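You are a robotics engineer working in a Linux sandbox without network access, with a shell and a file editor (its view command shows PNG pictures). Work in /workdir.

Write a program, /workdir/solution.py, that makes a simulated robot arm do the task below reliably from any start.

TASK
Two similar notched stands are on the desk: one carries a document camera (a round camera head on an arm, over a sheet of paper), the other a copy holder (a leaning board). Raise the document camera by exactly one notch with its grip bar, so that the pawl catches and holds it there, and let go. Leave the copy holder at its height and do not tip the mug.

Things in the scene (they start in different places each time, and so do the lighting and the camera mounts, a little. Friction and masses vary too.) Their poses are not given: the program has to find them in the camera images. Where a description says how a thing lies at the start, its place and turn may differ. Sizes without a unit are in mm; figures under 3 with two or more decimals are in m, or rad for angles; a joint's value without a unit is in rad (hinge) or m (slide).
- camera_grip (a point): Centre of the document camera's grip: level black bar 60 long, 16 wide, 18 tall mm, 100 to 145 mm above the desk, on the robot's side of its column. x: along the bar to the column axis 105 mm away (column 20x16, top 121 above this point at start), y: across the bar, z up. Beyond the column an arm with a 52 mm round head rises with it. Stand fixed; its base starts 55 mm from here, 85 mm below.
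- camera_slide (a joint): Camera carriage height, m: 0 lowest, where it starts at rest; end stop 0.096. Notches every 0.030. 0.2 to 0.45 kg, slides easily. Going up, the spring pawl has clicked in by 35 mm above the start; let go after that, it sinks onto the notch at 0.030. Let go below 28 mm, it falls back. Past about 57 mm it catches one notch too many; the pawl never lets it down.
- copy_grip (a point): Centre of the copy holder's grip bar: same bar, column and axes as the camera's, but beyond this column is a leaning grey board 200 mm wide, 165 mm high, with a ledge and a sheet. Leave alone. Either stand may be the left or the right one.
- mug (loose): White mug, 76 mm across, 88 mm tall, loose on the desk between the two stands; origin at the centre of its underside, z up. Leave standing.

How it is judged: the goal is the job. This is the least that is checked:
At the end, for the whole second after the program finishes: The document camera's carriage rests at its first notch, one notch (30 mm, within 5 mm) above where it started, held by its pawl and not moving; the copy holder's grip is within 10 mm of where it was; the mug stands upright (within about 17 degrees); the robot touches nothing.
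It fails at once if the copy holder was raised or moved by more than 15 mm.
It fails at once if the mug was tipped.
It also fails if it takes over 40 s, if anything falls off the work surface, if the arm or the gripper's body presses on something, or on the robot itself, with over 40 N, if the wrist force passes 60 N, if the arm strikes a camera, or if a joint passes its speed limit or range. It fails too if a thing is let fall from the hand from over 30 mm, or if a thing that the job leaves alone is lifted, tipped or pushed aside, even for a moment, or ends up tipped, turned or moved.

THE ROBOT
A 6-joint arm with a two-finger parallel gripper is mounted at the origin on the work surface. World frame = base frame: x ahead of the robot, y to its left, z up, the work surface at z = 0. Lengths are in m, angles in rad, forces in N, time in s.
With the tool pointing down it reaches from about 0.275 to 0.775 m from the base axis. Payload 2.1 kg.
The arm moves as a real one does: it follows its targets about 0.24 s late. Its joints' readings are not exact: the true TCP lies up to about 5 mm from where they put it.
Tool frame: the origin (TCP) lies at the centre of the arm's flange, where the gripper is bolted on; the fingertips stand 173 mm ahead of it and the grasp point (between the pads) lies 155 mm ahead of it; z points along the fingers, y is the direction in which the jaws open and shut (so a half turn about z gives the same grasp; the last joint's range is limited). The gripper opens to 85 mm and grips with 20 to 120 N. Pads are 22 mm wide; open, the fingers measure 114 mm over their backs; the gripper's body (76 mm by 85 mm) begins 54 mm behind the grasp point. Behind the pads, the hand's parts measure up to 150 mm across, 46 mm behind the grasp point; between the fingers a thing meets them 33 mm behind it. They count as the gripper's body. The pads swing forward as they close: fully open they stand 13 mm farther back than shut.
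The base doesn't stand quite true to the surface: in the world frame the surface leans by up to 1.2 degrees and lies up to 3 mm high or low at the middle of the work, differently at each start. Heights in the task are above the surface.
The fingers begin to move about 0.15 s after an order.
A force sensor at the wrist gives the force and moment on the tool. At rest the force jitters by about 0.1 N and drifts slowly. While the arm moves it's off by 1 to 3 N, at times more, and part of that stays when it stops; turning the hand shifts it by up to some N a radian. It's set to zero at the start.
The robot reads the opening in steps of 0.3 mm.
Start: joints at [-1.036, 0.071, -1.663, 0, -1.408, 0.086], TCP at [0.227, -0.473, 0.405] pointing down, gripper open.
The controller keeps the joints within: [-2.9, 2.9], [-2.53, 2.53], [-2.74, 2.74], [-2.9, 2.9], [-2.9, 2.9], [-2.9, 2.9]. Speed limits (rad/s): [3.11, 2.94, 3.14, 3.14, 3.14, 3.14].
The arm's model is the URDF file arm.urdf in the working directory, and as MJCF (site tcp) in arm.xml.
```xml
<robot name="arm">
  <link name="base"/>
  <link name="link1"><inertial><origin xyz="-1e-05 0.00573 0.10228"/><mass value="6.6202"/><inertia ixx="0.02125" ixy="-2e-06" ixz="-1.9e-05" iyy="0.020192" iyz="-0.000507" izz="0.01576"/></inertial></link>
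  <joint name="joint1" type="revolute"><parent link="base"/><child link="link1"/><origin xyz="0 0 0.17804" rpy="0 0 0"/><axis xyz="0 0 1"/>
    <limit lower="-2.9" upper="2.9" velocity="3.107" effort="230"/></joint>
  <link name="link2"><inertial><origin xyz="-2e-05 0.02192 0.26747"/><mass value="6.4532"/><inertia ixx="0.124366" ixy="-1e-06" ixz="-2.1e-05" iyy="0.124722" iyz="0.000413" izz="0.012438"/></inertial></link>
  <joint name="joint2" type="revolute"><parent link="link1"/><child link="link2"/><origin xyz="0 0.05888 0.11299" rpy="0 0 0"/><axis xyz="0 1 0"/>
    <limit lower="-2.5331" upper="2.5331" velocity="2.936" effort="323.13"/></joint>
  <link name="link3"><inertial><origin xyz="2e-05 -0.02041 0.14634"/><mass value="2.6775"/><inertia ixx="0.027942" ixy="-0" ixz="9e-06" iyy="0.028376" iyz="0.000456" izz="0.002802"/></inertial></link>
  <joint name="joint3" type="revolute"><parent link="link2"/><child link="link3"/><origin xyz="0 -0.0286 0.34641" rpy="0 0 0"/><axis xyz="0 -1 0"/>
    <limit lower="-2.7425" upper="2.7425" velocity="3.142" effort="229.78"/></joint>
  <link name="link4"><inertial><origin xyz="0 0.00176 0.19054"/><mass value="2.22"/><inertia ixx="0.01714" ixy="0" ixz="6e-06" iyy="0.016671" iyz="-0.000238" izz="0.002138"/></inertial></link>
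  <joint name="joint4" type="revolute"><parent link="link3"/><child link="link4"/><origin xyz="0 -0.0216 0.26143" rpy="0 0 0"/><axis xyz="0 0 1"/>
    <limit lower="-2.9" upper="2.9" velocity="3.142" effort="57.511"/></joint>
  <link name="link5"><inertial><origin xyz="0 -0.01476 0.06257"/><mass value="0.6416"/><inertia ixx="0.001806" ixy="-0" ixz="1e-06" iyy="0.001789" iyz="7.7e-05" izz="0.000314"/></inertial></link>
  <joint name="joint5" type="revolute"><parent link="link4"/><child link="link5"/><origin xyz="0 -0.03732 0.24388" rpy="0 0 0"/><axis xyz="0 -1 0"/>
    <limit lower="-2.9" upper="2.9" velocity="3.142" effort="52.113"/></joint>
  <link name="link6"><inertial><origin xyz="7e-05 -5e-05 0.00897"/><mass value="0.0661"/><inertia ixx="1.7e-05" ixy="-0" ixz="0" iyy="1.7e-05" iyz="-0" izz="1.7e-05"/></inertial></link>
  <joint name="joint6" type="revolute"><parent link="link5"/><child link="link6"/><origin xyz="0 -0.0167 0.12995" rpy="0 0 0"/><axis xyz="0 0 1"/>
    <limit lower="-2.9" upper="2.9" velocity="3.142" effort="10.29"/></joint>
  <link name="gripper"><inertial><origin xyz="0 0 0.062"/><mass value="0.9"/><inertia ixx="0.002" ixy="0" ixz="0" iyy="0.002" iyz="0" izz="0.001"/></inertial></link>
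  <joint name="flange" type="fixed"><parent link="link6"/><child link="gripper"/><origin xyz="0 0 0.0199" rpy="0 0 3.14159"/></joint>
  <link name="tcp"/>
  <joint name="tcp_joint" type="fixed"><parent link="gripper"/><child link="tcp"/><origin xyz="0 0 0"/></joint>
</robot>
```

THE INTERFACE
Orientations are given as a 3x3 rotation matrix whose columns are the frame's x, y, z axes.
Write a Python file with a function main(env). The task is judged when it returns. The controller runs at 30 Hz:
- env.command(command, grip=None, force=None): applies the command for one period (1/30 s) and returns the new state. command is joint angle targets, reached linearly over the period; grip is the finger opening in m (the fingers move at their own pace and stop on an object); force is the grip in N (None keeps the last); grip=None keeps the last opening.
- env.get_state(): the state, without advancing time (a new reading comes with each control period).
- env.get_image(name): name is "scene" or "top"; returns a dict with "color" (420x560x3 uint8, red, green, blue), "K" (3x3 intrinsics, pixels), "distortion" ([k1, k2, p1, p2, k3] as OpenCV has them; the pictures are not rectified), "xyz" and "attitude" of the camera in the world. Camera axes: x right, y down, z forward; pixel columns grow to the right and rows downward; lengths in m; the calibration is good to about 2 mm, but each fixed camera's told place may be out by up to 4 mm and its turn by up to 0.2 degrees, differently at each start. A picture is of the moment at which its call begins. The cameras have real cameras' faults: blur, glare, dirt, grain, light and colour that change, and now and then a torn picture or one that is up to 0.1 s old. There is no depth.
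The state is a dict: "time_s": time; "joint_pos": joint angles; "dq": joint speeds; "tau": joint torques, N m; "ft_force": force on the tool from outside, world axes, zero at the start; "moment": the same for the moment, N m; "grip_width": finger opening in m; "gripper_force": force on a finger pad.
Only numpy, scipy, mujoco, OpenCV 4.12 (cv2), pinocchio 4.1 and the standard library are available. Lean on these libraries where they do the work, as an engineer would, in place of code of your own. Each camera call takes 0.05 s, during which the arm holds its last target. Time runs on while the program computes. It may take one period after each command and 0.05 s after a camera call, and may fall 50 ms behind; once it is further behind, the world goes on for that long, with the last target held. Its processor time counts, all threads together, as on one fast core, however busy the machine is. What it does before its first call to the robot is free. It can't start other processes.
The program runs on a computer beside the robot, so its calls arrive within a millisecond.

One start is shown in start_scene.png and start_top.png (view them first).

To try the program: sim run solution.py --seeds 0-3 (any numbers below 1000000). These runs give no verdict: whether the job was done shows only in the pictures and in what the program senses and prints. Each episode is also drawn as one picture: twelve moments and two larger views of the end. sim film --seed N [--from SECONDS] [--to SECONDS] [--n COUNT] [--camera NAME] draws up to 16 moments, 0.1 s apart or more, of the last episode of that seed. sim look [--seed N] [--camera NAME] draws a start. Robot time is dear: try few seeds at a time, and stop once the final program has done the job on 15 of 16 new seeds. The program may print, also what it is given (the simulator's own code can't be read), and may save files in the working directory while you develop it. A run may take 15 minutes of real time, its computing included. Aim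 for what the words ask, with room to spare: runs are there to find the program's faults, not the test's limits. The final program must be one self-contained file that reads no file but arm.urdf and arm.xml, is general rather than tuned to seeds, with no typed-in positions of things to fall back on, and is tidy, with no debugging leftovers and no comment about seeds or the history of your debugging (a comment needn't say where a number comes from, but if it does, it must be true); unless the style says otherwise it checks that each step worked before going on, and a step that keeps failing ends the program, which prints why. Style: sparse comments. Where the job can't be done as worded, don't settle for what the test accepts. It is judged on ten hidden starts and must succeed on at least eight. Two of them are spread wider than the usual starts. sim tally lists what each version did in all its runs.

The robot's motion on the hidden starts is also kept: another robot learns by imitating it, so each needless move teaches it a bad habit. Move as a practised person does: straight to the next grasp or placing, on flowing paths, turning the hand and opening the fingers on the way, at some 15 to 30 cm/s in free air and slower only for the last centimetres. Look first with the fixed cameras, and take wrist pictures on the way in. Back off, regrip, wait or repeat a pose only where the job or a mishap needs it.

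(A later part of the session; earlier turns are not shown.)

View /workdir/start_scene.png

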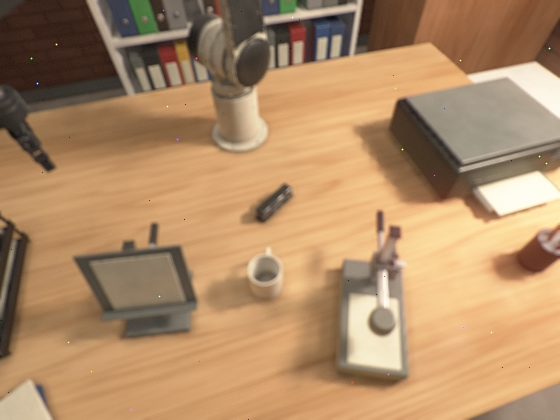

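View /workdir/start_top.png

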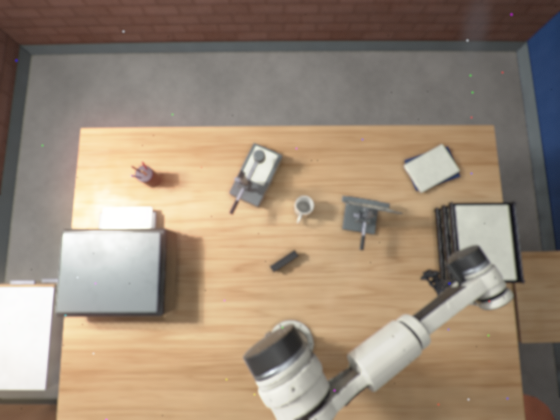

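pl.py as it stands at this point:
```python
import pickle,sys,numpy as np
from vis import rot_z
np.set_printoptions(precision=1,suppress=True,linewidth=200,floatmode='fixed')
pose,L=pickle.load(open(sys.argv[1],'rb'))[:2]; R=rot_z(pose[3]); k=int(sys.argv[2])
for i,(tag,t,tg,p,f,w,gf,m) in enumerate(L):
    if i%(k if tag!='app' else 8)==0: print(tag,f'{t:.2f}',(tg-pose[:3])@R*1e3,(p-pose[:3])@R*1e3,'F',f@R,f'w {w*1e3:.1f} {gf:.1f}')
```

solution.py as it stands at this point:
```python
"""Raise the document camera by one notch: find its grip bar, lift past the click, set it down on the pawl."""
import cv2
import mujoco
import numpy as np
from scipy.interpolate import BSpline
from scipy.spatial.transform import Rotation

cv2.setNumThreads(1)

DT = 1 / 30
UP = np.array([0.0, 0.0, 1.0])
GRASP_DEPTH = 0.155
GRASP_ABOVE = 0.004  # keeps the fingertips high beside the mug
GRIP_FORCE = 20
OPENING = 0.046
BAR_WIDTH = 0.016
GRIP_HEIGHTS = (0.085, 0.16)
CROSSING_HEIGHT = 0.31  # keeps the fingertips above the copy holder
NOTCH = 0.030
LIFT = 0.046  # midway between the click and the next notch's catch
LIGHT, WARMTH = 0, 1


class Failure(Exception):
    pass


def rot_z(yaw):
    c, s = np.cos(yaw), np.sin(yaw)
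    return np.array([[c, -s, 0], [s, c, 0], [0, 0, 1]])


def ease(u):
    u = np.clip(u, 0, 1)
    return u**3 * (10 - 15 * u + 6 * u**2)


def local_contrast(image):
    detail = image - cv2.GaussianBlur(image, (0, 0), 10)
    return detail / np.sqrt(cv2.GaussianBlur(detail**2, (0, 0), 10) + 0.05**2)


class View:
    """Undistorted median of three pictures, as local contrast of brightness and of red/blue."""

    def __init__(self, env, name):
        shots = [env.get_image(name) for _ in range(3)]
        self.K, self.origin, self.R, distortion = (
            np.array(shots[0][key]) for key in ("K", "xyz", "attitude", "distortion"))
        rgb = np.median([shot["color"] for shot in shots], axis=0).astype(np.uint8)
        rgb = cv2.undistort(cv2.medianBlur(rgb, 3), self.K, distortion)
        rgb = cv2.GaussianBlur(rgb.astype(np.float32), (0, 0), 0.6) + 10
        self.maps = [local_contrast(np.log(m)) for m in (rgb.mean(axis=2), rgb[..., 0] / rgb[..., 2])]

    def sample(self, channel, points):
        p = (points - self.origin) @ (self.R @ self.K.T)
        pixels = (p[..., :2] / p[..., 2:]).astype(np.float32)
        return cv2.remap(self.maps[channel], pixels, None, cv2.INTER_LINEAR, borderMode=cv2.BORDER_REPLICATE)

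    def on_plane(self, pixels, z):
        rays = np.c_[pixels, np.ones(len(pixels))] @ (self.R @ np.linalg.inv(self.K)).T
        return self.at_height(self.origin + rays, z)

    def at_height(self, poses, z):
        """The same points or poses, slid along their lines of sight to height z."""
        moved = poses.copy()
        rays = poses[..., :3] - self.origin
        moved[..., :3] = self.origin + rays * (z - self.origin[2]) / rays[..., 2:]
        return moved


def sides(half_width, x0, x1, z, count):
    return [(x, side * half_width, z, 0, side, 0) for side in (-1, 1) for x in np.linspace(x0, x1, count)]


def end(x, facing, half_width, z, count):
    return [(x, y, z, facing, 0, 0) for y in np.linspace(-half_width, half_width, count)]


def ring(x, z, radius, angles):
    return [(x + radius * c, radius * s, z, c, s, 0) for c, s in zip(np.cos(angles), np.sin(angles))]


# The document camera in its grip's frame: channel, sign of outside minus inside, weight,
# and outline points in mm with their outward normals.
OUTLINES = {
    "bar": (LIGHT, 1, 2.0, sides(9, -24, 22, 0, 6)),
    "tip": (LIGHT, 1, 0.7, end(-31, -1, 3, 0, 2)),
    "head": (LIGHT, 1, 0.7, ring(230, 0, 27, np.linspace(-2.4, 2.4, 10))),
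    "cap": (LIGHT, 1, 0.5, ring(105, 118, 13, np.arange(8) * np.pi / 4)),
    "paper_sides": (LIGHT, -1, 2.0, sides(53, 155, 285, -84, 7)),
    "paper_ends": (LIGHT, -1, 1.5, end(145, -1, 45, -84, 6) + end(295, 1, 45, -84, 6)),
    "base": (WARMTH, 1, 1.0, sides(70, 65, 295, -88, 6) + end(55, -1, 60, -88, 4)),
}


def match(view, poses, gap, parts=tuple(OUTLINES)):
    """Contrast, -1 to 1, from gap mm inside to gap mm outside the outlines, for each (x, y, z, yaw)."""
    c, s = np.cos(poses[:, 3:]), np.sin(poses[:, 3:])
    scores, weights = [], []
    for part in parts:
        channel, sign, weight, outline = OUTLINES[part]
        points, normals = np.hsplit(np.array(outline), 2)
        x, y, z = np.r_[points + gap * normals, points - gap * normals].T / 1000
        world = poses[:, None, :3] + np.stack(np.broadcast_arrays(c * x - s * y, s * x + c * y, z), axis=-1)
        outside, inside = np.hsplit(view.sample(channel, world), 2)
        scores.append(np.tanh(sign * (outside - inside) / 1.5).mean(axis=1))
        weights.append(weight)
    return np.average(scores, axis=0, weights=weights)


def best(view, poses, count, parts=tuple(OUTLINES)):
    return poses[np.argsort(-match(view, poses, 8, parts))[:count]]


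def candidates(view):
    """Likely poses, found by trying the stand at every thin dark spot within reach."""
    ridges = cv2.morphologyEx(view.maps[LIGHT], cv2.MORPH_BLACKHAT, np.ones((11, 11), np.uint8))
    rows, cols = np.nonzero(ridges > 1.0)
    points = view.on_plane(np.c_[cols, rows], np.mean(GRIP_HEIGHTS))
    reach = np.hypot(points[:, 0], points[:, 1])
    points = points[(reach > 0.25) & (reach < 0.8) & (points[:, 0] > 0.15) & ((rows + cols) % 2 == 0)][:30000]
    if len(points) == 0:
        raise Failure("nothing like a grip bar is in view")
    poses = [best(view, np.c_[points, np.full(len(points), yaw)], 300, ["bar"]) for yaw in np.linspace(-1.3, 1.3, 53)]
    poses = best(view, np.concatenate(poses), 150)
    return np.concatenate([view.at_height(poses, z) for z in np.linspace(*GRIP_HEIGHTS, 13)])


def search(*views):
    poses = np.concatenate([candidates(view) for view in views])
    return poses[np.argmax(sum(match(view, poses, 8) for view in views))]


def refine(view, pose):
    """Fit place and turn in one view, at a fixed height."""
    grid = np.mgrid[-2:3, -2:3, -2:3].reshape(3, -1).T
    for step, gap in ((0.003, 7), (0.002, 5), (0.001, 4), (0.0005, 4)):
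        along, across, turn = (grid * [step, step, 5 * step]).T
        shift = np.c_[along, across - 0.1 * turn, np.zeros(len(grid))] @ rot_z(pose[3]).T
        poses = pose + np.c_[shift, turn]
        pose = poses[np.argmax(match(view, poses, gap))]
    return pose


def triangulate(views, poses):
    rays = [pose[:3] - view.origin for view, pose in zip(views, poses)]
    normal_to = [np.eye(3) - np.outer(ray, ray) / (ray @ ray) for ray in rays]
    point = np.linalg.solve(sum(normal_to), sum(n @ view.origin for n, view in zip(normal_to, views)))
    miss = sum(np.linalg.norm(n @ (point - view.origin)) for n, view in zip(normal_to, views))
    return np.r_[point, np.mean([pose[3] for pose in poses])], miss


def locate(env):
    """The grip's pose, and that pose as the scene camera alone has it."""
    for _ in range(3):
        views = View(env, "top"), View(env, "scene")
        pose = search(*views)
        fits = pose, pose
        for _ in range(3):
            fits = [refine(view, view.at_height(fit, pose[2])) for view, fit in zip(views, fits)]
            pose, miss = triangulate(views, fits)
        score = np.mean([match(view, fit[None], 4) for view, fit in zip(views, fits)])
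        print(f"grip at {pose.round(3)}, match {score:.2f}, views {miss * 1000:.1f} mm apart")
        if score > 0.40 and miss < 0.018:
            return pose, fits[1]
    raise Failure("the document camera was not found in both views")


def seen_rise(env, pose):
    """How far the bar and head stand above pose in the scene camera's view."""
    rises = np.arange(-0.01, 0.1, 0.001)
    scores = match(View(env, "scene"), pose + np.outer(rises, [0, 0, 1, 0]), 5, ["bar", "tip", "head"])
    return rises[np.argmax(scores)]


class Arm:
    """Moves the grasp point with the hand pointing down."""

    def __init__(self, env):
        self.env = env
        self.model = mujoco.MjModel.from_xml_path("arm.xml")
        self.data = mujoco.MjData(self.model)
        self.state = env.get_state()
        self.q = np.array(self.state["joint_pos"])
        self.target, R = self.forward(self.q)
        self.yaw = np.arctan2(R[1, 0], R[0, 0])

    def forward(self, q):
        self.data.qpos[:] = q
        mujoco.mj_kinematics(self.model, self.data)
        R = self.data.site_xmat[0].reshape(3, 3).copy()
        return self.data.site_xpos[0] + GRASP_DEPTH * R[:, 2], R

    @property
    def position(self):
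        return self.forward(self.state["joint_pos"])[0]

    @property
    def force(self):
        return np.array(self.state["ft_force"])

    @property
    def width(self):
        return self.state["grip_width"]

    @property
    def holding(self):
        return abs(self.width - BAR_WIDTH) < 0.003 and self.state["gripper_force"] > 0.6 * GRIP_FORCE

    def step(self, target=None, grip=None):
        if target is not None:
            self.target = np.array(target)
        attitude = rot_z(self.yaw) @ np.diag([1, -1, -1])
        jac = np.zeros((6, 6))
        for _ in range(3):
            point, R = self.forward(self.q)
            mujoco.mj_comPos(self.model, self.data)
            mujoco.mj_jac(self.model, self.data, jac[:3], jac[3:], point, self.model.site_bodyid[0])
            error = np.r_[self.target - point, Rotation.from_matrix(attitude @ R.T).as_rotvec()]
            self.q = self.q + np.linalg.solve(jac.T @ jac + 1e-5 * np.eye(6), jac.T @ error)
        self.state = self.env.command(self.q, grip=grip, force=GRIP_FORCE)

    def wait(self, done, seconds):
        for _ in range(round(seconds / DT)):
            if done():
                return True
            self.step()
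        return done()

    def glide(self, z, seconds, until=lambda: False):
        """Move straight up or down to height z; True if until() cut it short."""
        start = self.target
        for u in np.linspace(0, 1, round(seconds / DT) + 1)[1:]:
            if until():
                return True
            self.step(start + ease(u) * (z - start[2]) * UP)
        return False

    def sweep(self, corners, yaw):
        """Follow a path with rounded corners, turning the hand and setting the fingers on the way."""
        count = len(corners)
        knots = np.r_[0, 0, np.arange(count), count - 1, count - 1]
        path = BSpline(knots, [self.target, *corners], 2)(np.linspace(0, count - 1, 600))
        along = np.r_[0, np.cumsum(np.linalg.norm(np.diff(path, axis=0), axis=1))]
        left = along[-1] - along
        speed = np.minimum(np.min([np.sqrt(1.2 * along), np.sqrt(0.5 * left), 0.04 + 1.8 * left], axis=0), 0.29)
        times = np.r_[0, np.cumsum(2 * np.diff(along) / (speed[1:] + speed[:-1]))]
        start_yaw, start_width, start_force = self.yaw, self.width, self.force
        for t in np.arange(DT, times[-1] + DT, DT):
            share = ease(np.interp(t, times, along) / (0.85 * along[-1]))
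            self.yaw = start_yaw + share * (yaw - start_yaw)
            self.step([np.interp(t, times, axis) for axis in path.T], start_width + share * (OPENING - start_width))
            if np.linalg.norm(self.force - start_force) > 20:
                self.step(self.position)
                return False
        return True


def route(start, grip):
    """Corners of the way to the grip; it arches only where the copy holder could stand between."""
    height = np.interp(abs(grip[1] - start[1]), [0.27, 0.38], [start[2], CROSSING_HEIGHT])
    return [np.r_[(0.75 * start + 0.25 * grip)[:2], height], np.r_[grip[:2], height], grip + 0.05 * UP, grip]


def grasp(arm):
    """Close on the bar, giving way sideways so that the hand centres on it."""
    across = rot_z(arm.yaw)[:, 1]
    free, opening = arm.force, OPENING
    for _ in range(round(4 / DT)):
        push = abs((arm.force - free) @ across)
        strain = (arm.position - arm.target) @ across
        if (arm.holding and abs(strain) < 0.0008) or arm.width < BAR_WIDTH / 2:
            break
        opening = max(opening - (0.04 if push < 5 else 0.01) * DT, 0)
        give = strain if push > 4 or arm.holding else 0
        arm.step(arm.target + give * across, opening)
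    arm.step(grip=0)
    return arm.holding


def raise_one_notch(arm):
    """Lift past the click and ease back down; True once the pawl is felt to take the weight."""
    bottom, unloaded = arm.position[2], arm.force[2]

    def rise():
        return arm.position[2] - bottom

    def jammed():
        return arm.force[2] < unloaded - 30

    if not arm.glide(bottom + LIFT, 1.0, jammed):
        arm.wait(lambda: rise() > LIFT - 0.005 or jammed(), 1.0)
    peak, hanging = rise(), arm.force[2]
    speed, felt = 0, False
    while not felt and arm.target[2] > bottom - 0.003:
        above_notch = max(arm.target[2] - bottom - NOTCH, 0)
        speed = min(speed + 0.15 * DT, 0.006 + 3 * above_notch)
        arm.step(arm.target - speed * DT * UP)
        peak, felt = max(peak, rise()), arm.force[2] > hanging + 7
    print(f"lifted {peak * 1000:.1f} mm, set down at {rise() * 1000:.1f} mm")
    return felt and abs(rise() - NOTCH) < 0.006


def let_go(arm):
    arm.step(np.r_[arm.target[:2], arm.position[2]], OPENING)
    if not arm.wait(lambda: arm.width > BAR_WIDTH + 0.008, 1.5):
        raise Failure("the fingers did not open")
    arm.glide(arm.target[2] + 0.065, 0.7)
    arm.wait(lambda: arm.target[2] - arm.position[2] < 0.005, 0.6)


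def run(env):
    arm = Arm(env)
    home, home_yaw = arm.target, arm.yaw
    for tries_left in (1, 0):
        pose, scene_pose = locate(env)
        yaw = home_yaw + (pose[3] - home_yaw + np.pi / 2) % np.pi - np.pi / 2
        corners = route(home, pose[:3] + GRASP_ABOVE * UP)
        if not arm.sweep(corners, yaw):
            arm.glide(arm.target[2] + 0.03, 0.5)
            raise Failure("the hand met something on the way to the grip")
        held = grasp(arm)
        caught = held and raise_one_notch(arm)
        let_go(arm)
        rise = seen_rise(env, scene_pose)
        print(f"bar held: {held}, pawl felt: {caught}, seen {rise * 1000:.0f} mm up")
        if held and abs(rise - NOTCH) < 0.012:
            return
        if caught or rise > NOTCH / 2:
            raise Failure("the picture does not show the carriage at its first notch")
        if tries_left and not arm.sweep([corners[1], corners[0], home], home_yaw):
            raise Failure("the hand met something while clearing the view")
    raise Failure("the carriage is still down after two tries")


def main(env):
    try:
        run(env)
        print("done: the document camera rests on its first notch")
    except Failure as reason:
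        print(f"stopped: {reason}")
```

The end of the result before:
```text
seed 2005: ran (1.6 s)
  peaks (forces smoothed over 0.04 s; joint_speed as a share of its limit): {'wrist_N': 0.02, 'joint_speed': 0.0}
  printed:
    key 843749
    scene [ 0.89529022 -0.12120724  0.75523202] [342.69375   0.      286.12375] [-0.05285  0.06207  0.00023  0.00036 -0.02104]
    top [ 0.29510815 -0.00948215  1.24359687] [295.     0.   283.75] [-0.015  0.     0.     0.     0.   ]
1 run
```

```bash
cd /workdir; python - <<'E'
s=open('solution.py').read()
old="        yaw = home_yaw + (pose[3] - home_yaw + np.pi / 2) % np.pi - np.pi / 2\n"
assert old in s
s=s.replace(old,"        yaw = grasp_yaw(home, home_yaw, pose)\n")
s=s.replace("def grasp(arm):",'''def grasp_yaw(start, start_yaw, pose):
    """Of the two half turns that fit the bar, the one that turns the last joint least."""
    carried = start_yaw + np.arctan2(pose[1], pose[0]) - np.arctan2(start[1], start[0])
    return carried + (pose[3] - carried + np.pi / 2) % np.pi - np.pi / 2


def grasp(arm):''')
open('solution.py','w').write(s)
E
cat > kin.py <<'E'
import numpy as np, solution as S
np.set_printoptions(precision=2,suppress=True)
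class E:
    def __init__(s): s.Q=[np.array([-1.036,.071,-1.663,0,-1.408,.086])]
    def get_state(s): return dict(joint_pos=s.Q[-1],ft_force=np.zeros(3),grip_width=.085)
    def command(s,q,**k): s.Q.append(q); return s.get_state()
def go(p,yaw=None):
    e=E(); a=S.Arm(e); a.sweep(S.route(a.target,p[:3]),S.grasp_yaw(a.target,a.yaw,p) if yaw is None else yaw)
    Q=np.array(e.Q); return np.abs(Q).max(0),np.abs(np.diff(Q,axis=0)).max(0)*30,np.linalg.norm(a.position-p[:3])
print('old choice',go(np.array([.543,.277,.14,.57]),.57-np.pi)[0])
R=[go(np.array([x,y,z,w])) for x in(.3,.45,.65) for y in(-.38,-.1,.1,.38) for z in (.09,.16) for w in(-.9,0,.9)]
print([np.max([r[i] for r in R],0) for i in range(3)])
E
python kin.py; sim run solution.py --seeds 2005 | grep -v printed
```

```text
old choice [1.04 0.39 1.92 0.   1.56 3.12]
[array([1.04, 0.86, 2.44, 0.  , 1.71, 1.62]), array([1.09, 0.83, 1.04, 0.  , 0.6 , 3.51]), np.float64(5.0831364465159854e-15)]
seed 2005: ran (10.97 s, 0.48 s of it while the program computed)
  peaks (forces smoothed over 0.04 s; joint_speed as a share of its limit): {'wrist_N': 10.74, 'joint_speed': 0.24}
    grip at [0.543 0.277 0.14  0.57 ], match 0.52, views 0.0 mm apart
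    lifted 44.5 mm, set down at 29.9 mm
    bar held: True, pawl felt: True, seen 26 mm up
    done: the document camera rests on its first notch
seed 2005 drawn, picture: /workdir/pics/film_49_2005.png
1 run
```

```bash
cd /workdir; python - <<'E'
s=open('solution.py').read()
old="        speed = np.minimum(np.min([np.sqrt(1.2 * along), np.sqrt(0.5 * left), 0.04 + 1.8 * left], axis=0), 0.29)\n"
assert old in s
s=s.replace(old,"""        cruise = 0.29 / max(1, 0.36 * abs(yaw - self.yaw) / along[-1])  # slower if the hand must turn fast
        speed = np.minimum(np.min([np.sqrt(1.2 * along), np.sqrt(0.5 * left), 0.04 + 1.8 * left], axis=0), cruise)
""")
open('solution.py','w').write(s)
E
python kin.py; sim run solution.py --seeds 3000-3007 | grep -v -e printed -e drawn
```

```text
old choice [1.04 0.39 1.92 0.   1.56 3.12]
[array([1.04, 0.86, 2.44, 0.  , 1.71, 1.62]), array([1.09, 0.83, 1.04, 0.  , 0.6 , 2.22]), np.float64(6.663881923151335e-15)]
seed 3000: ran (8.98 s, 0.53 s of it while the program computed)
  peaks (forces smoothed over 0.04 s; joint_speed as a share of its limit): {'wrist_N': 16.19, 'joint_speed': 0.2}
    grip at [ 0.49  -0.261  0.116 -0.239], match 0.68, views 0.1 mm apart
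    lifted 43.2 mm, set down at 29.9 mm
    bar held: True, pawl felt: True, seen 28 mm up
    done: the document camera rests on its first notch
seed 3001: ran (9.01 s, 0.46 s of it while the program computed)
  peaks (forces smoothed over 0.04 s; joint_speed as a share of its limit): {'wrist_N': 11.28, 'joint_speed': 0.36}
    grip at [ 0.456 -0.243  0.137  0.186], match 0.73, views 0.6 mm apart
    lifted 43.7 mm, set down at 29.9 mm
    bar held: True, pawl felt: True, seen 31 mm up
    done: the document camera rests on its first notch
seed 3002: ran (9.13 s, 0.48 s of it while the program computed)
  peaks (forces smoothed over 0.04 s; joint_speed as a share of its limit): {'wrist_N': 9.39, 'joint_speed': 0.22}
    grip at [ 0.466 -0.186  0.126 -0.064], match 0.73, views 4.6 mm apart
    lifted 43.5 mm, set down at 29.9 mm
    bar held: True, pawl felt: True, seen 33 mm up
    done: the document camera rests on its first notch
seed 3003: ran (10.76 s, 0.57 s of it while the program computed)
  peaks (forces smoothed over 0.04 s; joint_speed as a share of its limit): {'wrist_N': 20.43, 'joint_speed': 0.26}
    grip at [0.456 0.279 0.125 0.153], match 0.65, views 1.8 mm apart
    lifted 43.4 mm, set down at 30.1 mm
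    bar held: True, pawl felt: True, seen 31 mm up
    done: the document camera rests on its first notch
seed 3004: ran (11.24 s, 0.56 s of it while the program computed)
  peaks (forces smoothed over 0.04 s; joint_speed as a share of its limit): {'wrist_N': 19.77, 'joint_speed': 0.26}
    grip at [0.506 0.388 0.125 0.304], match 0.49, views 0.2 mm apart
    lifted 43.0 mm, set down at 30.1 mm
    bar held: True, pawl felt: True, seen 91 mm up
    stopped: the picture does not show the carriage at its first notch
seed 3005: ran (9.46 s, 0.44 s of it while the program computed)
  peaks (forces smoothed over 0.04 s; joint_speed as a share of its limit): {'wrist_N': 21.33, 'joint_speed': 0.18}
    grip at [ 0.592 -0.17   0.109 -0.034], match 0.59, views 3.3 mm apart
    lifted 43.8 mm, set down at 30.3 mm
    bar held: True, pawl felt: True, seen 30 mm up
    done: the document camera rests on its first notch
seed 3006: ran (8.96 s, 0.47 s of it while the program computed)
  peaks (forces smoothed over 0.04 s; joint_speed as a share of its limit): {'wrist_N': 9.9, 'joint_speed': 0.25}
    grip at [ 0.458 -0.244  0.127 -0.116], match 0.74, views 1.2 mm apart
    lifted 44.6 mm, set down at 30.1 mm
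    bar held: True, pawl felt: True, seen 30 mm up
    done: the document camera rests on its first notch
seed 3007: ran (9.16 s, 0.47 s of it while the program computed)
  peaks (forces smoothed over 0.04 s; joint_speed as a share of its limit): {'wrist_N': 19.9, 'joint_speed': 0.36}
    grip at [ 0.363 -0.257  0.151  0.054], match 0.69, views 2.0 mm apart
    lifted 44.5 mm, set down at 30.1 mm
    bar held: True, pawl felt: True, seen 31 mm up
    done: the document camera rests on its first notch
8 run
```

```bash
cd /workdir; cp pics/film_*_3004.png pics/z.png; cat solution.py > exp.py; cat >> exp.py <<'E'
import pickle
_main=main
class Rec:
    def __init__(s,e): s.e=e; s.I=[]; s.command=e.command; s.get_state=e.get_state
    def get_image(s,n): s.I.append(s.e.get_image(n)); return s.I[-1]
def main(env):
    r=Rec(env); _main(r); pickle.dump(r.I,open('data/after.pkl','wb'))
E
sim run exp.py --seeds 3004 | grep seen; python - <<'E'
import pickle,cv2,numpy as np
I=pickle.load(open('data/after.pkl','rb'))
cv2.imwrite('pics/z2.png',np.hstack([cv2.resize(I[k]['color'][80:320,320:560,::-1],(800,800),interpolation=cv2.INTER_CUBIC) for k in (3,-1)]))
E
```

View /workdir/pics/z.png

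View /workdir/pics/z2.png

```text
    bar held: True, pawl felt: True, seen 91 mm up
```

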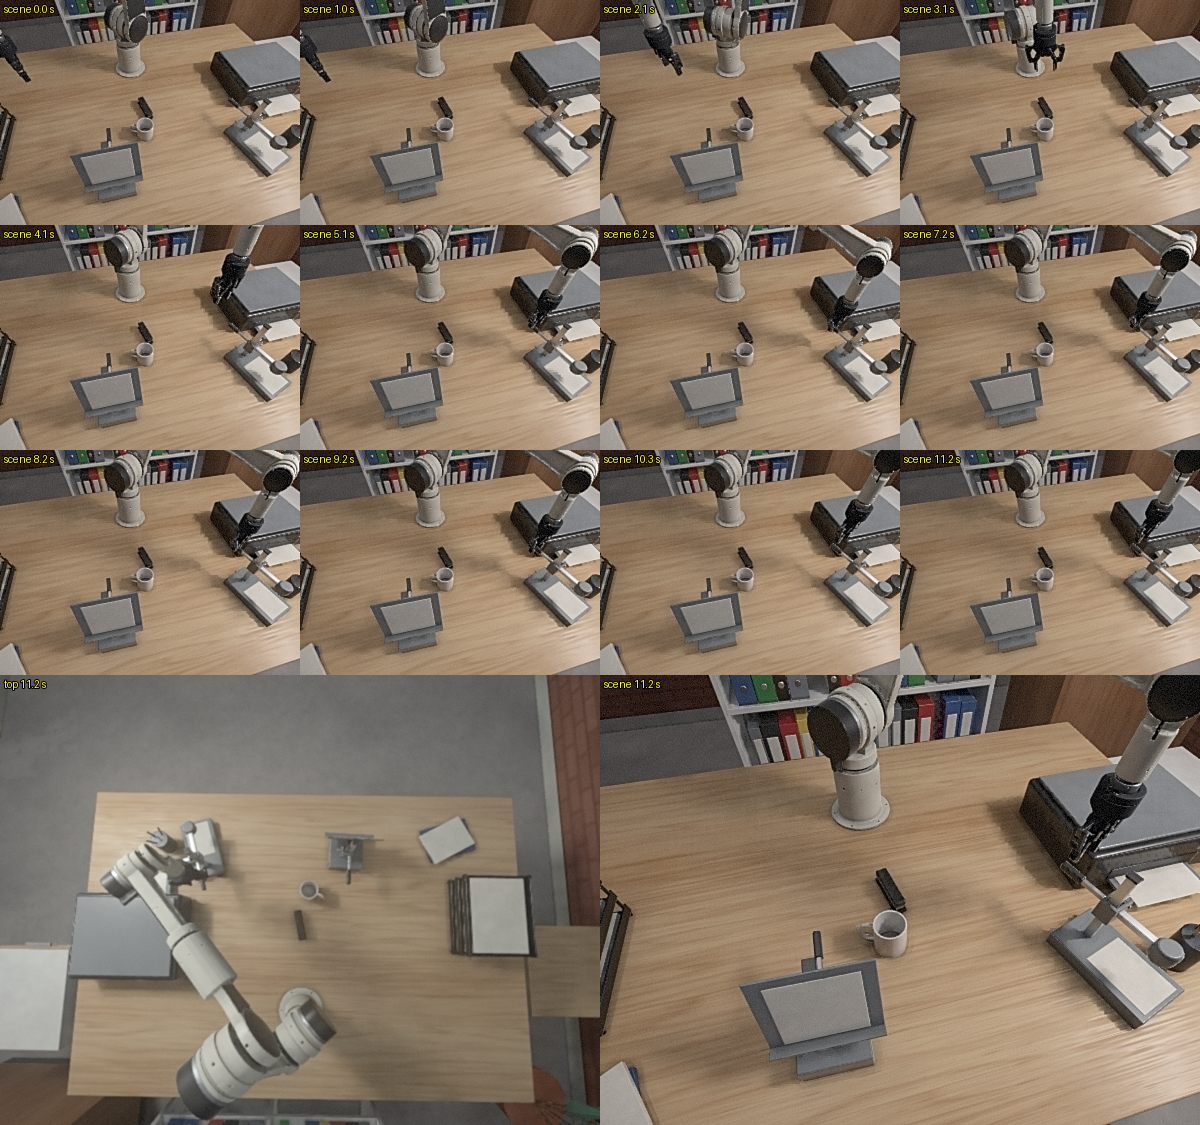

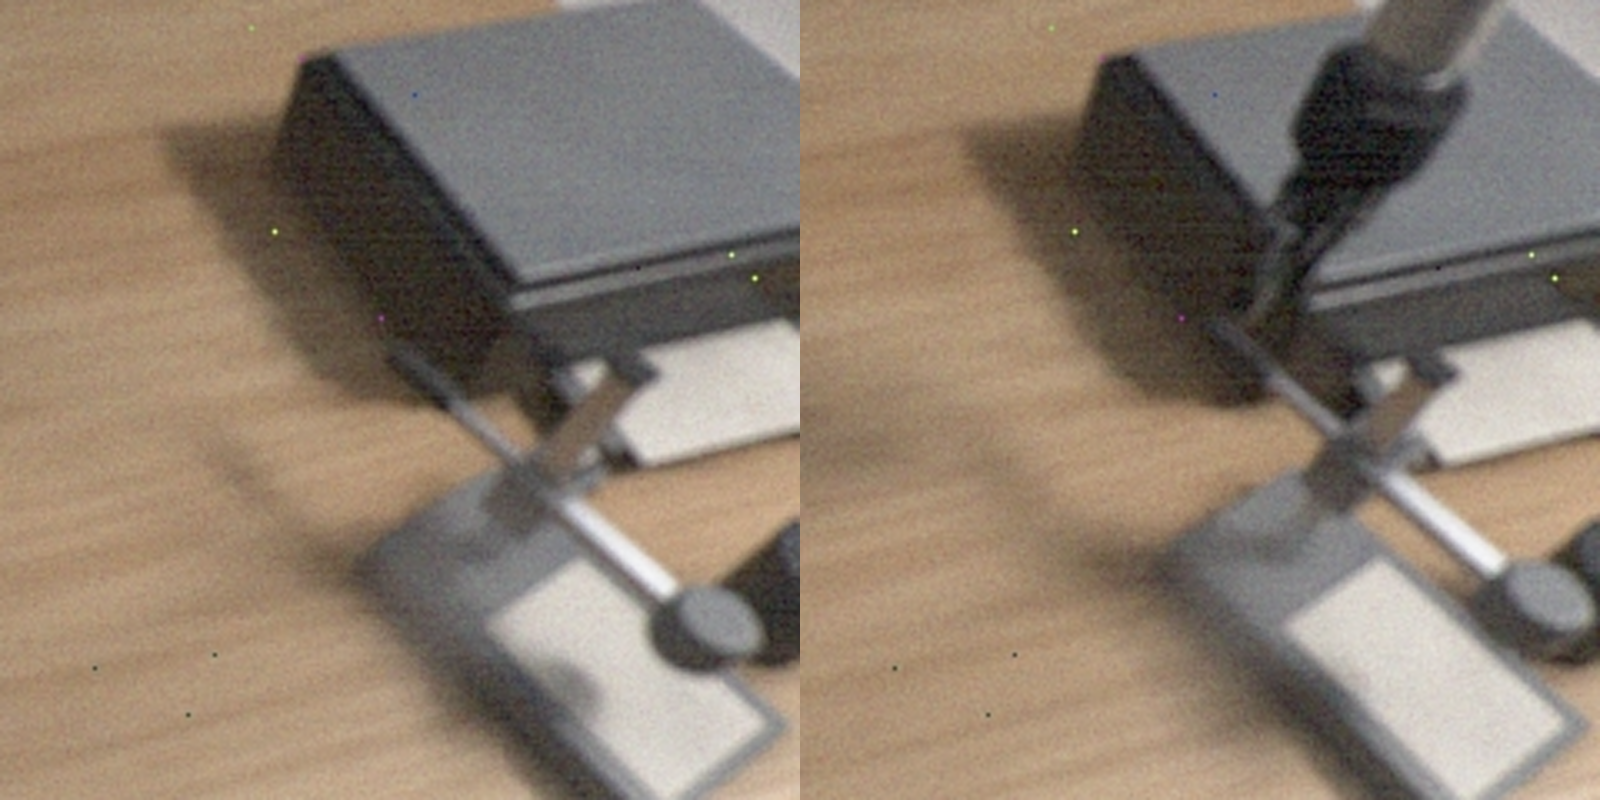

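```bash
cd /workdir; python - <<'E'
s=open('solution.py').read()
a=s.index("def seen_rise"); b=s.index("class Arm")
s=s[:a]+'''def seen_rise(before, after, pose):
    """The rise at which the carriage in the later view best matches its earlier look."""
    points = pose[:3] + np.array(CARRIAGE) / 1000 @ rot_z(pose[3]).T
    rises = np.arange(-0.01, 0.1, 0.001)
    earlier = before.sample(LIGHT, points[None])
    later = after.sample(LIGHT, points + rises[:, None, None] * UP)
    return rises[np.argmax(np.corrcoef(earlier, later)[0, 1:])]


'''+s[b:]
s=s.replace('''}


def match(''','''}
# Points in mm on and beside the parts that rise: grip and stem, arm, head.
CARRIAGE = [(x, y, 0) for x0, x1, half_width in ((-30, 80, 12), (135, 200, 15), (200, 260, 27))
            for x in range(x0, x1, 3) for y in range(-half_width, half_width + 1, 3)]


def match(''')
s=s.replace('''"""The grip's pose, and that pose as the scene camera alone has it."""''','''"""The grip's pose, the scene camera's view, and the pose as that view alone has it."""''')
s=s.replace("return pose, fits[1]","return pose, views[1], fits[1]")
s=s.replace("pose, scene_pose = locate","pose, scene, scene_pose = locate").replace("seen_rise(env, scene_pose)",'seen_rise(scene, View(env, "scene"), scene_pose)')
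open('solution.py','w').write(s)
E
python - <<'E'
import pickle,glob,solution as S
class E:
    def __init__(s,d): s.d=d; s.i=0
    def get_image(s,n): s.i+=1; return s.d[n][s.i%3]
C=[]
for f in glob.glob('data/log*'):
    _,_,a,b=pickle.load(open(f,'rb')); C.append([dict(zip(('top','scene'),zip(*x))) for x in(a,b)])
I=pickle.load(open('data/after.pkl','rb')); C.append([dict(top=I[:3],scene=I[3:6]),dict(scene=I[-3:])])
for a,b in C:
    _,v,p=S.locate(E(a)); print(S.seen_rise(v,S.View(E(b),'scene'),p),S.seen_rise(v,S.View(E(dict(scene=[a['scene'][0]]*3)),'scene'),p))
E
```

```text
grip at [ 0.434  0.289  0.106 -0.27 ], match 0.66, views 2.4 mm apart
0.028999999999999963 -8.673617379884035e-18
grip at [ 0.405 -0.277  0.093  0.012], match 0.70, views 4.2 mm apart
0.02699999999999997 -8.673617379884035e-18
grip at [0.506 0.388 0.125 0.304], match 0.49, views 0.2 mm apart
0.028999999999999963 -8.673617379884035e-18
```

```bash
cd /workdir; sim run solution.py --seeds 4000-4015 | grep -v -e printed -e drawn | sed 's/(forces.*limit)//'
```

```text
seed 4000: ran (8.72 s, 0.44 s of it while the program computed)
  peaks : {'wrist_N': 13.3, 'joint_speed': 0.37}
    grip at [ 0.452 -0.353  0.115  0.019], match 0.72, views 1.6 mm apart
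    lifted 44.4 mm, set down at 29.9 mm
    bar held: True, pawl felt: True, seen 28 mm up
    done: the document camera rests on its first notch
seed 4001: ran (9.09 s, 0.47 s of it while the program computed)
  peaks : {'wrist_N': 11.93, 'joint_speed': 0.2}
    grip at [ 0.452 -0.198  0.112 -0.342], match 0.71, views 3.1 mm apart
    lifted 43.7 mm, set down at 29.9 mm
    bar held: True, pawl felt: True, seen 29 mm up
    done: the document camera rests on its first notch
seed 4002: ran (14.14 s, 0.84 s of it while the program computed)
  peaks : {'wrist_N': 26.54, 'joint_speed': 0.28}
    grip at [ 0.44  -0.252  0.091 -0.201], match 0.71, views 1.3 mm apart
    bar held: False, pawl felt: False, seen -1 mm up
    grip at [ 0.44  -0.252  0.091 -0.201], match 0.71, views 1.3 mm apart
    bar held: False, pawl felt: False, seen -1 mm up
    stopped: the carriage is still down after two tries
seed 4003: ran (10.8 s, 0.48 s of it while the program computed)
  peaks : {'wrist_N': 19.72, 'joint_speed': 0.23}
    grip at [ 0.542  0.213  0.097 -0.294], match 0.69, views 2.7 mm apart
    lifted 43.5 mm, set down at 30.1 mm
    bar held: True, pawl felt: True, seen 30 mm up
    done: the document camera rests on its first notch
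seed 4004: ran (10.64 s, 0.42 s of it while the program computed)
  peaks : {'wrist_N': 10.05, 'joint_speed': 0.25}
    grip at [ 0.48   0.238  0.133 -0.275], match 0.70, views 2.2 mm apart
    lifted 44.5 mm, set down at 30.1 mm
    bar held: True, pawl felt: True, seen 28 mm up
    done: the document camera rests on its first notch
seed 4005: ran (10.7 s, 0.52 s of it while the program computed)
  peaks : {'wrist_N': 19.63, 'joint_speed': 0.22}
    grip at [0.584 0.196 0.135 0.2  ], match 0.58, views 4.3 mm apart
    lifted 43.6 mm, set down at 30.2 mm
    bar held: True, pawl felt: True, seen 30 mm up
    done: the document camera rests on its first notch
seed 4006: ran (9.23 s, 0.42 s of it while the program computed)
  peaks : {'wrist_N': 13.69, 'joint_speed': 0.19}
    grip at [ 0.584 -0.251  0.122 -0.179], match 0.60, views 0.7 mm apart
    lifted 44.0 mm, set down at 30.2 mm
    bar held: True, pawl felt: True, seen 29 mm up
    done: the document camera rests on its first notch
seed 4007: ran (8.98 s, 0.47 s of it while the program computed)
  peaks : {'wrist_N': 18.4, 'joint_speed': 0.17}
    grip at [ 0.525 -0.266  0.134 -0.398], match 0.63, views 2.3 mm apart
    lifted 44.5 mm, set down at 30.3 mm
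    bar held: True, pawl felt: True, seen 28 mm up
    done: the document camera rests on its first notch
seed 4008: ran (8.98 s, 0.47 s of it while the program computed)
  peaks : {'wrist_N': 15.99, 'joint_speed': 0.32}
    grip at [ 0.51  -0.233  0.124  0.123], match 0.73, views 1.9 mm apart
    lifted 43.5 mm, set down at 30.3 mm
    bar held: True, pawl felt: True, seen 22 mm up
    done: the document camera rests on its first notch
seed 4009: ran (9.41 s, 0.62 s of it while the program computed)
  peaks : {'wrist_N': 9.81, 'joint_speed': 0.28}
    grip at [ 0.529 -0.218  0.096  0.115], match 0.73, views 1.4 mm apart
    lifted 43.6 mm, set down at 29.9 mm
    bar held: True, pawl felt: True, seen 22 mm up
    done: the document camera rests on its first notch
seed 4010: ran (9.12 s, 0.5 s of it while the program computed)
  peaks : {'wrist_N': 11.05, 'joint_speed': 0.36}
    grip at [ 0.461 -0.241  0.131  0.255], match 0.72, views 3.2 mm apart
    lifted 43.7 mm, set down at 29.9 mm
    bar held: True, pawl felt: True, seen 22 mm up
    done: the document camera rests on its first notch
seed 4011: ran (10.77 s, 0.55 s of it while the program computed)
  peaks : {'wrist_N': 11.89, 'joint_speed': 0.26}
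    grip at [0.452 0.28  0.111 0.135], match 0.63, views 2.7 mm apart
    lifted 44.3 mm, set down at 30.2 mm
    bar held: True, pawl felt: True, seen 30 mm up
    done: the document camera rests on its first notch
seed 4012: ran (10.59 s, 0.51 s of it while the program computed)
  peaks : {'wrist_N': 8.39, 'joint_speed': 0.22}
    grip at [ 0.566  0.202  0.144 -0.678], match 0.75, views 3.1 mm apart
    lifted 43.4 mm, set down at 30.0 mm
    bar held: True, pawl felt: True, seen 21 mm up
    done: the document camera rests on its first notch
seed 4013: ran (9.28 s, 0.53 s of it while the program computed)
  peaks : {'wrist_N': 10.13, 'joint_speed': 0.31}
    grip at [ 0.588 -0.312  0.122  0.075], match 0.61, views 2.9 mm apart
    lifted 43.3 mm, set down at 30.0 mm
    bar held: True, pawl felt: True, seen 28 mm up
    done: the document camera rests on its first notch
seed 4014: ran (10.67 s, 0.42 s of it while the program computed)
  peaks : {'wrist_N': 22.3, 'joint_speed': 0.24}
    grip at [0.501 0.242 0.143 0.309], match 0.61, views 4.5 mm apart
    lifted 43.6 mm, set down at 30.1 mm
    bar held: True, pawl felt: True, seen 30 mm up
    done: the document camera rests on its first notch
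seed 4015: ran (10.54 s, 0.42 s of it while the program computed)
  peaks : {'wrist_N': 21.03, 'joint_speed': 0.22}
    grip at [0.584 0.199 0.109 0.278], match 0.66, views 0.0 mm apart
    lifted 43.5 mm, set down at 30.3 mm
    bar held: True, pawl felt: True, seen 30 mm up
    done: the document camera rests on its first notch
16 run
```

```bash
cd /workdir; cp pics/film_*_4002.png pics/z.png; cp pics/film_*_4012.png pics/z2.png; cat solution.py wrap.py > exp.py; sim run exp.py --seeds 4002 | tail -4; python pl.py $(ls -t data/run*|head -1) 1 | head -75
```

View /workdir/pics/z.png

View /workdir/pics/z2.png

```text
    stopped: the carriage is still down after two tries
    4401
seed 4002 drawn, picture: /workdir/pics/film_75_4002.png
1 run
app 0.80 [-164.1 -258.5  158.9] [-164.3 -258.9  158.9] F [-0.1 -0.1 -0.1] w 85.4 0.0
app 1.07 [-149.9 -236.1  158.9] [-162.2 -255.9  159.4] F [-0.9 -0.6  0.6] w 85.4 0.0
app 1.33 [-113.8 -179.3  158.9] [-143.6 -226.8  159.0] F [ 0.7 -0.8  0.7] w 84.4 0.0
app 1.60 [ -72.4 -114.0  158.9] [-106.7 -170.1  159.6] F [-1.4 -0.5  1.4] w 76.1 0.0
app 1.87 [-31.1 -49.0 154.5] [ -65.6 -105.7  159.5] F [-1.1  0.6  0.6] w 61.4 0.0
app 2.13 [ -0.7  -1.1 116.9] [-25.4 -41.7 150.5] F [ 0.9  0.8 -0.8] w 49.3 0.0
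app 2.40 [ 0.0 -0.0 65.5] [ -2.2  -4.5 109.1] F [-0.9  2.0  0.8] w 46.2 0.0
app 2.67 [-0.0 -0.0 33.6] [ 0.4  0.4 63.6] F [-0.7 -0.7  0.2] w 45.9 0.0
app 2.93 [ 0.0  0.0 13.8] [ 0.4  0.5 32.3] F [-0.6  1.2 -0.7] w 45.9 0.0
app 3.20 [0.0 0.0 4.2] [ 0.2  0.2 13.0] F [-1.0  0.1 -0.1] w 45.9 0.0
grasp 3.27 [0.0 0.0 4.0] [0.0 0.1 9.8] F [-1.0  0.2 -0.1] w 45.9 0.0
grasp 3.30 [0.0 0.0 4.0] [0.0 0.1 8.5] F [-1.2 -0.6 -0.3] w 45.9 0.0
grasp 3.33 [0.0 0.0 4.0] [0.0 0.1 7.5] F [-0.6  0.1 -0.3] w 45.9 0.0
grasp 3.37 [0.0 0.0 4.0] [-0.0  0.1  6.7] F [-1.1  0.4 -0.2] w 45.9 0.0
grasp 3.40 [0.0 0.0 4.0] [0.0 0.0 6.1] F [-0.9  0.2  0.1] w 45.1 0.0
grasp 3.43 [0.0 0.0 4.0] [-0.0  0.0  5.6] F [-0.9  0.1  0.1] w 43.9 0.0
grasp 3.47 [0.0 0.0 4.0] [0.1 0.0 5.3] F [-1.1  0.1  0.2] w 42.6 0.0
grasp 3.50 [0.0 0.0 4.0] [0.1 0.0 5.0] F [-1.0  0.3  0.1] w 41.3 0.0
grasp 3.53 [0.0 0.0 4.0] [ 0.1 -0.0  4.9] F [-1.0  0.5  0.1] w 39.7 0.0
grasp 3.57 [0.0 0.0 4.0] [ 0.1 -0.0  4.7] F [-0.9  0.4 -0.1] w 38.4 0.0
grasp 3.60 [0.0 0.0 4.0] [ 0.1 -0.0  4.6] F [-0.8  0.4  0.2] w 37.2 0.0
grasp 3.63 [0.0 0.0 4.0] [ 0.2 -0.0  4.6] F [-0.9  0.4  0.2] w 35.9 0.0
grasp 3.67 [0.0 0.0 4.0] [ 0.1 -0.0  4.5] F [-1.0  0.4  0.3] w 34.6 0.0
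grasp 3.70 [0.0 0.0 4.0] [ 0.1 -0.0  4.4] F [-0.9  0.4  0.2] w 33.3 0.0
grasp 3.73 [0.0 0.0 4.0] [0.1 0.0 4.3] F [-1.0  0.3  0.2] w 31.7 0.0
grasp 3.77 [0.0 0.0 4.0] [ 0.1 -0.0  4.3] F [-1.0  0.3  0.2] w 30.4 0.0
grasp 3.80 [0.0 0.0 4.0] [0.1 0.0 4.3] F [-0.9  0.2  0.0] w 29.2 0.0
grasp 3.83 [0.0 0.0 4.0] [0.0 0.0 4.2] F [-1.0  0.2  0.1] w 27.9 0.0
grasp 3.87 [0.0 0.0 4.0] [0.1 0.0 4.1] F [-0.9  0.2  0.1] w 26.6 0.0
grasp 3.90 [0.0 0.0 4.0] [ 0.1 -0.0  4.2] F [-1.0  0.3  0.2] w 25.0 0.0
grasp 3.93 [0.0 0.0 4.0] [0.0 0.0 4.1] F [-1.0  0.1  0.2] w 23.7 0.0
grasp 3.97 [0.0 0.0 4.0] [0.0 0.2 4.0] F [-1.9  9.2  2.6] w 22.4 4.7
grasp 4.00 [0.0 0.2 4.0] [-0.0  0.7  4.0] F [-2.3 15.4  5.4] w 21.4 7.1
grasp 4.03 [0.0 0.7 4.0] [-0.0  1.3  3.9] F [-2.3 21.0  8.6] w 20.1 9.6
grasp 4.07 [0.0 1.3 4.0] [-0.0  1.9  3.9] F [-2.8 25.1 11.3] w 18.8 11.6
grasp 4.10 [0.0 1.9 4.0] [0.0 2.5 3.8] F [-3.6 28.2 13.9] w 17.5 13.3
grasp 4.13 [0.0 1.9 4.0] [0.0 2.9 3.8] F [-4.1 23.3 13.9] w 16.8 11.4
let_go 4.17 [0.0 1.9 3.8] [0.1 3.2 3.8] F [-4.8 21.1 13.6] w 16.3 10.3
let_go 4.20 [0.0 1.9 3.8] [0.0 3.3 3.8] F [-5.2 19.4 14.3] w 16.0 13.8
let_go 4.23 [0.0 1.9 3.8] [0.0 3.3 3.8] F [-4.3 17.6 13.1] w 16.0 19.7
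let_go 4.27 [0.0 1.9 3.8] [-0.0  3.3  3.8] F [-2.8 16.0 11.8] w 16.0 19.5
let_go 4.30 [0.0 1.9 3.8] [0.0 3.0 3.8] F [-0.6  0.7 -0.3] w 17.3 0.0
let_go 4.33 [0.0 1.9 3.8] [0.2 1.9 3.8] F [-0.3 -0.4  0.9] w 21.9 0.0
let_go 4.37 [0.0 1.9 3.8] [0.2 1.7 3.7] F [-0.5  0.1  0.5] w 26.8 0.0
let_go 4.40 [0.0 1.9 3.9] [-0.0  1.7  3.5] F [-0.8  0.2  0.3] w 31.7 0.0
let_go 4.43 [0.0 1.9 4.3] [-0.1  1.7  3.5] F [-0.7  0.2  0.3] w 36.6 0.0
let_go 4.47 [0.0 1.9 5.3] [-0.2  1.7  3.4] F [-0.8  0.2  0.3] w 41.5 0.0
let_go 4.50 [0.0 1.9 7.1] [-0.2  1.7  3.4] F [-0.8  0.3  0.3] w 45.4 0.0
let_go 4.53 [0.0 1.9 9.7] [-0.2  1.7  3.4] F [-0.8  0.3  0.2] w 45.9 0.0
let_go 4.57 [ 0.0  1.9 13.2] [-0.1  1.7  3.5] F [-0.8  0.2  0.2] w 45.9 0.0
let_go 4.60 [ 0.0  1.9 17.4] [-0.3  1.7  3.8] F [-0.8 -0.1  0.3] w 45.9 0.0
let_go 4.63 [ 0.0  1.9 22.3] [-0.7  1.8  4.3] F [-0.9 -0.0  0.1] w 45.9 0.0
let_go 4.67 [ 0.0  1.9 27.7] [-1.0  1.9  5.4] F [-1.1  0.4 -0.6] w 45.9 0.0
let_go 4.70 [ 0.0  1.9 33.4] [-1.2  1.9  7.2] F [-1.4 -0.2 -1.0] w 45.9 0.0
let_go 4.73 [ 0.0  1.9 39.2] [-1.2  1.9  9.6] F [-1.7  0.5 -1.0] w 45.9 0.0
let_go 4.77 [ 0.0  1.9 44.9] [-1.0  1.9 12.8] F [-0.7  0.9 -0.5] w 45.9 0.0
let_go 4.80 [ 0.0  1.9 50.3] [-0.8  1.8 16.7] F [-1.5  0.8 -0.9] w 45.9 0.0
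let_go 4.83 [ 0.0  1.9 55.1] [-0.5  1.8 21.0] F [-0.4  0.7  0.4] w 45.9 0.0
let_go 4.87 [ 0.0  1.9 59.4] [-0.3  1.7 25.7] F [-0.3  0.9  0.2] w 45.9 0.0
let_go 4.90 [ 0.0  1.9 62.8] [-0.0  1.7 30.8] F [-0.5 -0.1  0.3] w 45.9 0.0
let_go 4.93 [ 0.0  1.9 65.5] [ 0.2  1.6 35.9] F [-1.4  1.4  0.0] w 45.9 0.0
let_go 4.97 [ 0.0  1.9 67.3] [ 0.4  1.6 40.9] F [-0.8  0.7  0.5] w 45.9 0.0
let_go 5.00 [ 0.0  1.9 68.3] [ 0.6  1.5 45.7] F [-0.9 -0.1  0.6] w 45.9 0.0
let_go 5.03 [ 0.0  1.9 68.7] [ 0.7  1.5 50.2] F [-1.7  0.6  0.5] w 45.9 0.0
let_go 5.07 [ 0.0  1.9 68.8] [ 0.8  1.5 54.1] F [-0.9  0.4  0.1] w 45.9 0.0
let_go 5.10 [ 0.0  1.9 68.8] [ 0.8  1.5 57.5] F [-1.1  0.4  0.1] w 45.9 0.0
let_go 5.13 [ 0.0  1.9 68.8] [ 0.8  1.5 60.3] F [-1.2 -0.1  1.1] w 45.9 0.0
let_go 5.17 [ 0.0  1.9 68.8] [ 0.7  1.5 62.4] F [-1.5 -0.2  0.6] w 45.9 0.0
let_go 5.20 [ 0.0  1.9 68.8] [ 0.6  1.5 63.9] F [-1.5  0.1  0.2] w 45.9 0.0
app 5.48 [-0.1  1.7 74.1] [-0.2  1.9 67.9] F [-0.7  0.4  0.0] w 45.9 0.0
app 5.75 [ -5.6  -7.9 114.9] [-0.7  1.4 80.6] F [-1.4  0.8 -0.3] w 45.9 0.0
app 6.02 [-38.0 -59.7 154.7] [-10.2 -16.6 123.3] F [-0.7 -0.2  0.3] w 45.9 0.0
app 6.28 [ -79.2 -124.7  158.9] [-42.4 -69.8 154.2] F [-0.1  0.8  0.1] w 45.9 0.0
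app 6.55 [-114.6 -180.5  158.9] [ -82.2 -132.4  160.2] F [-0.2 -0.4  2.1] w 45.9 0.0
app 6.82 [-138.1 -217.5  158.9] [-116.1 -184.8  160.8] F [-0.5 -1.0  1.0] w 45.9 0.0
Exception ignored on flushing sys.stdout:
BrokenPipeError: [Errno 32] Broken pipe
```

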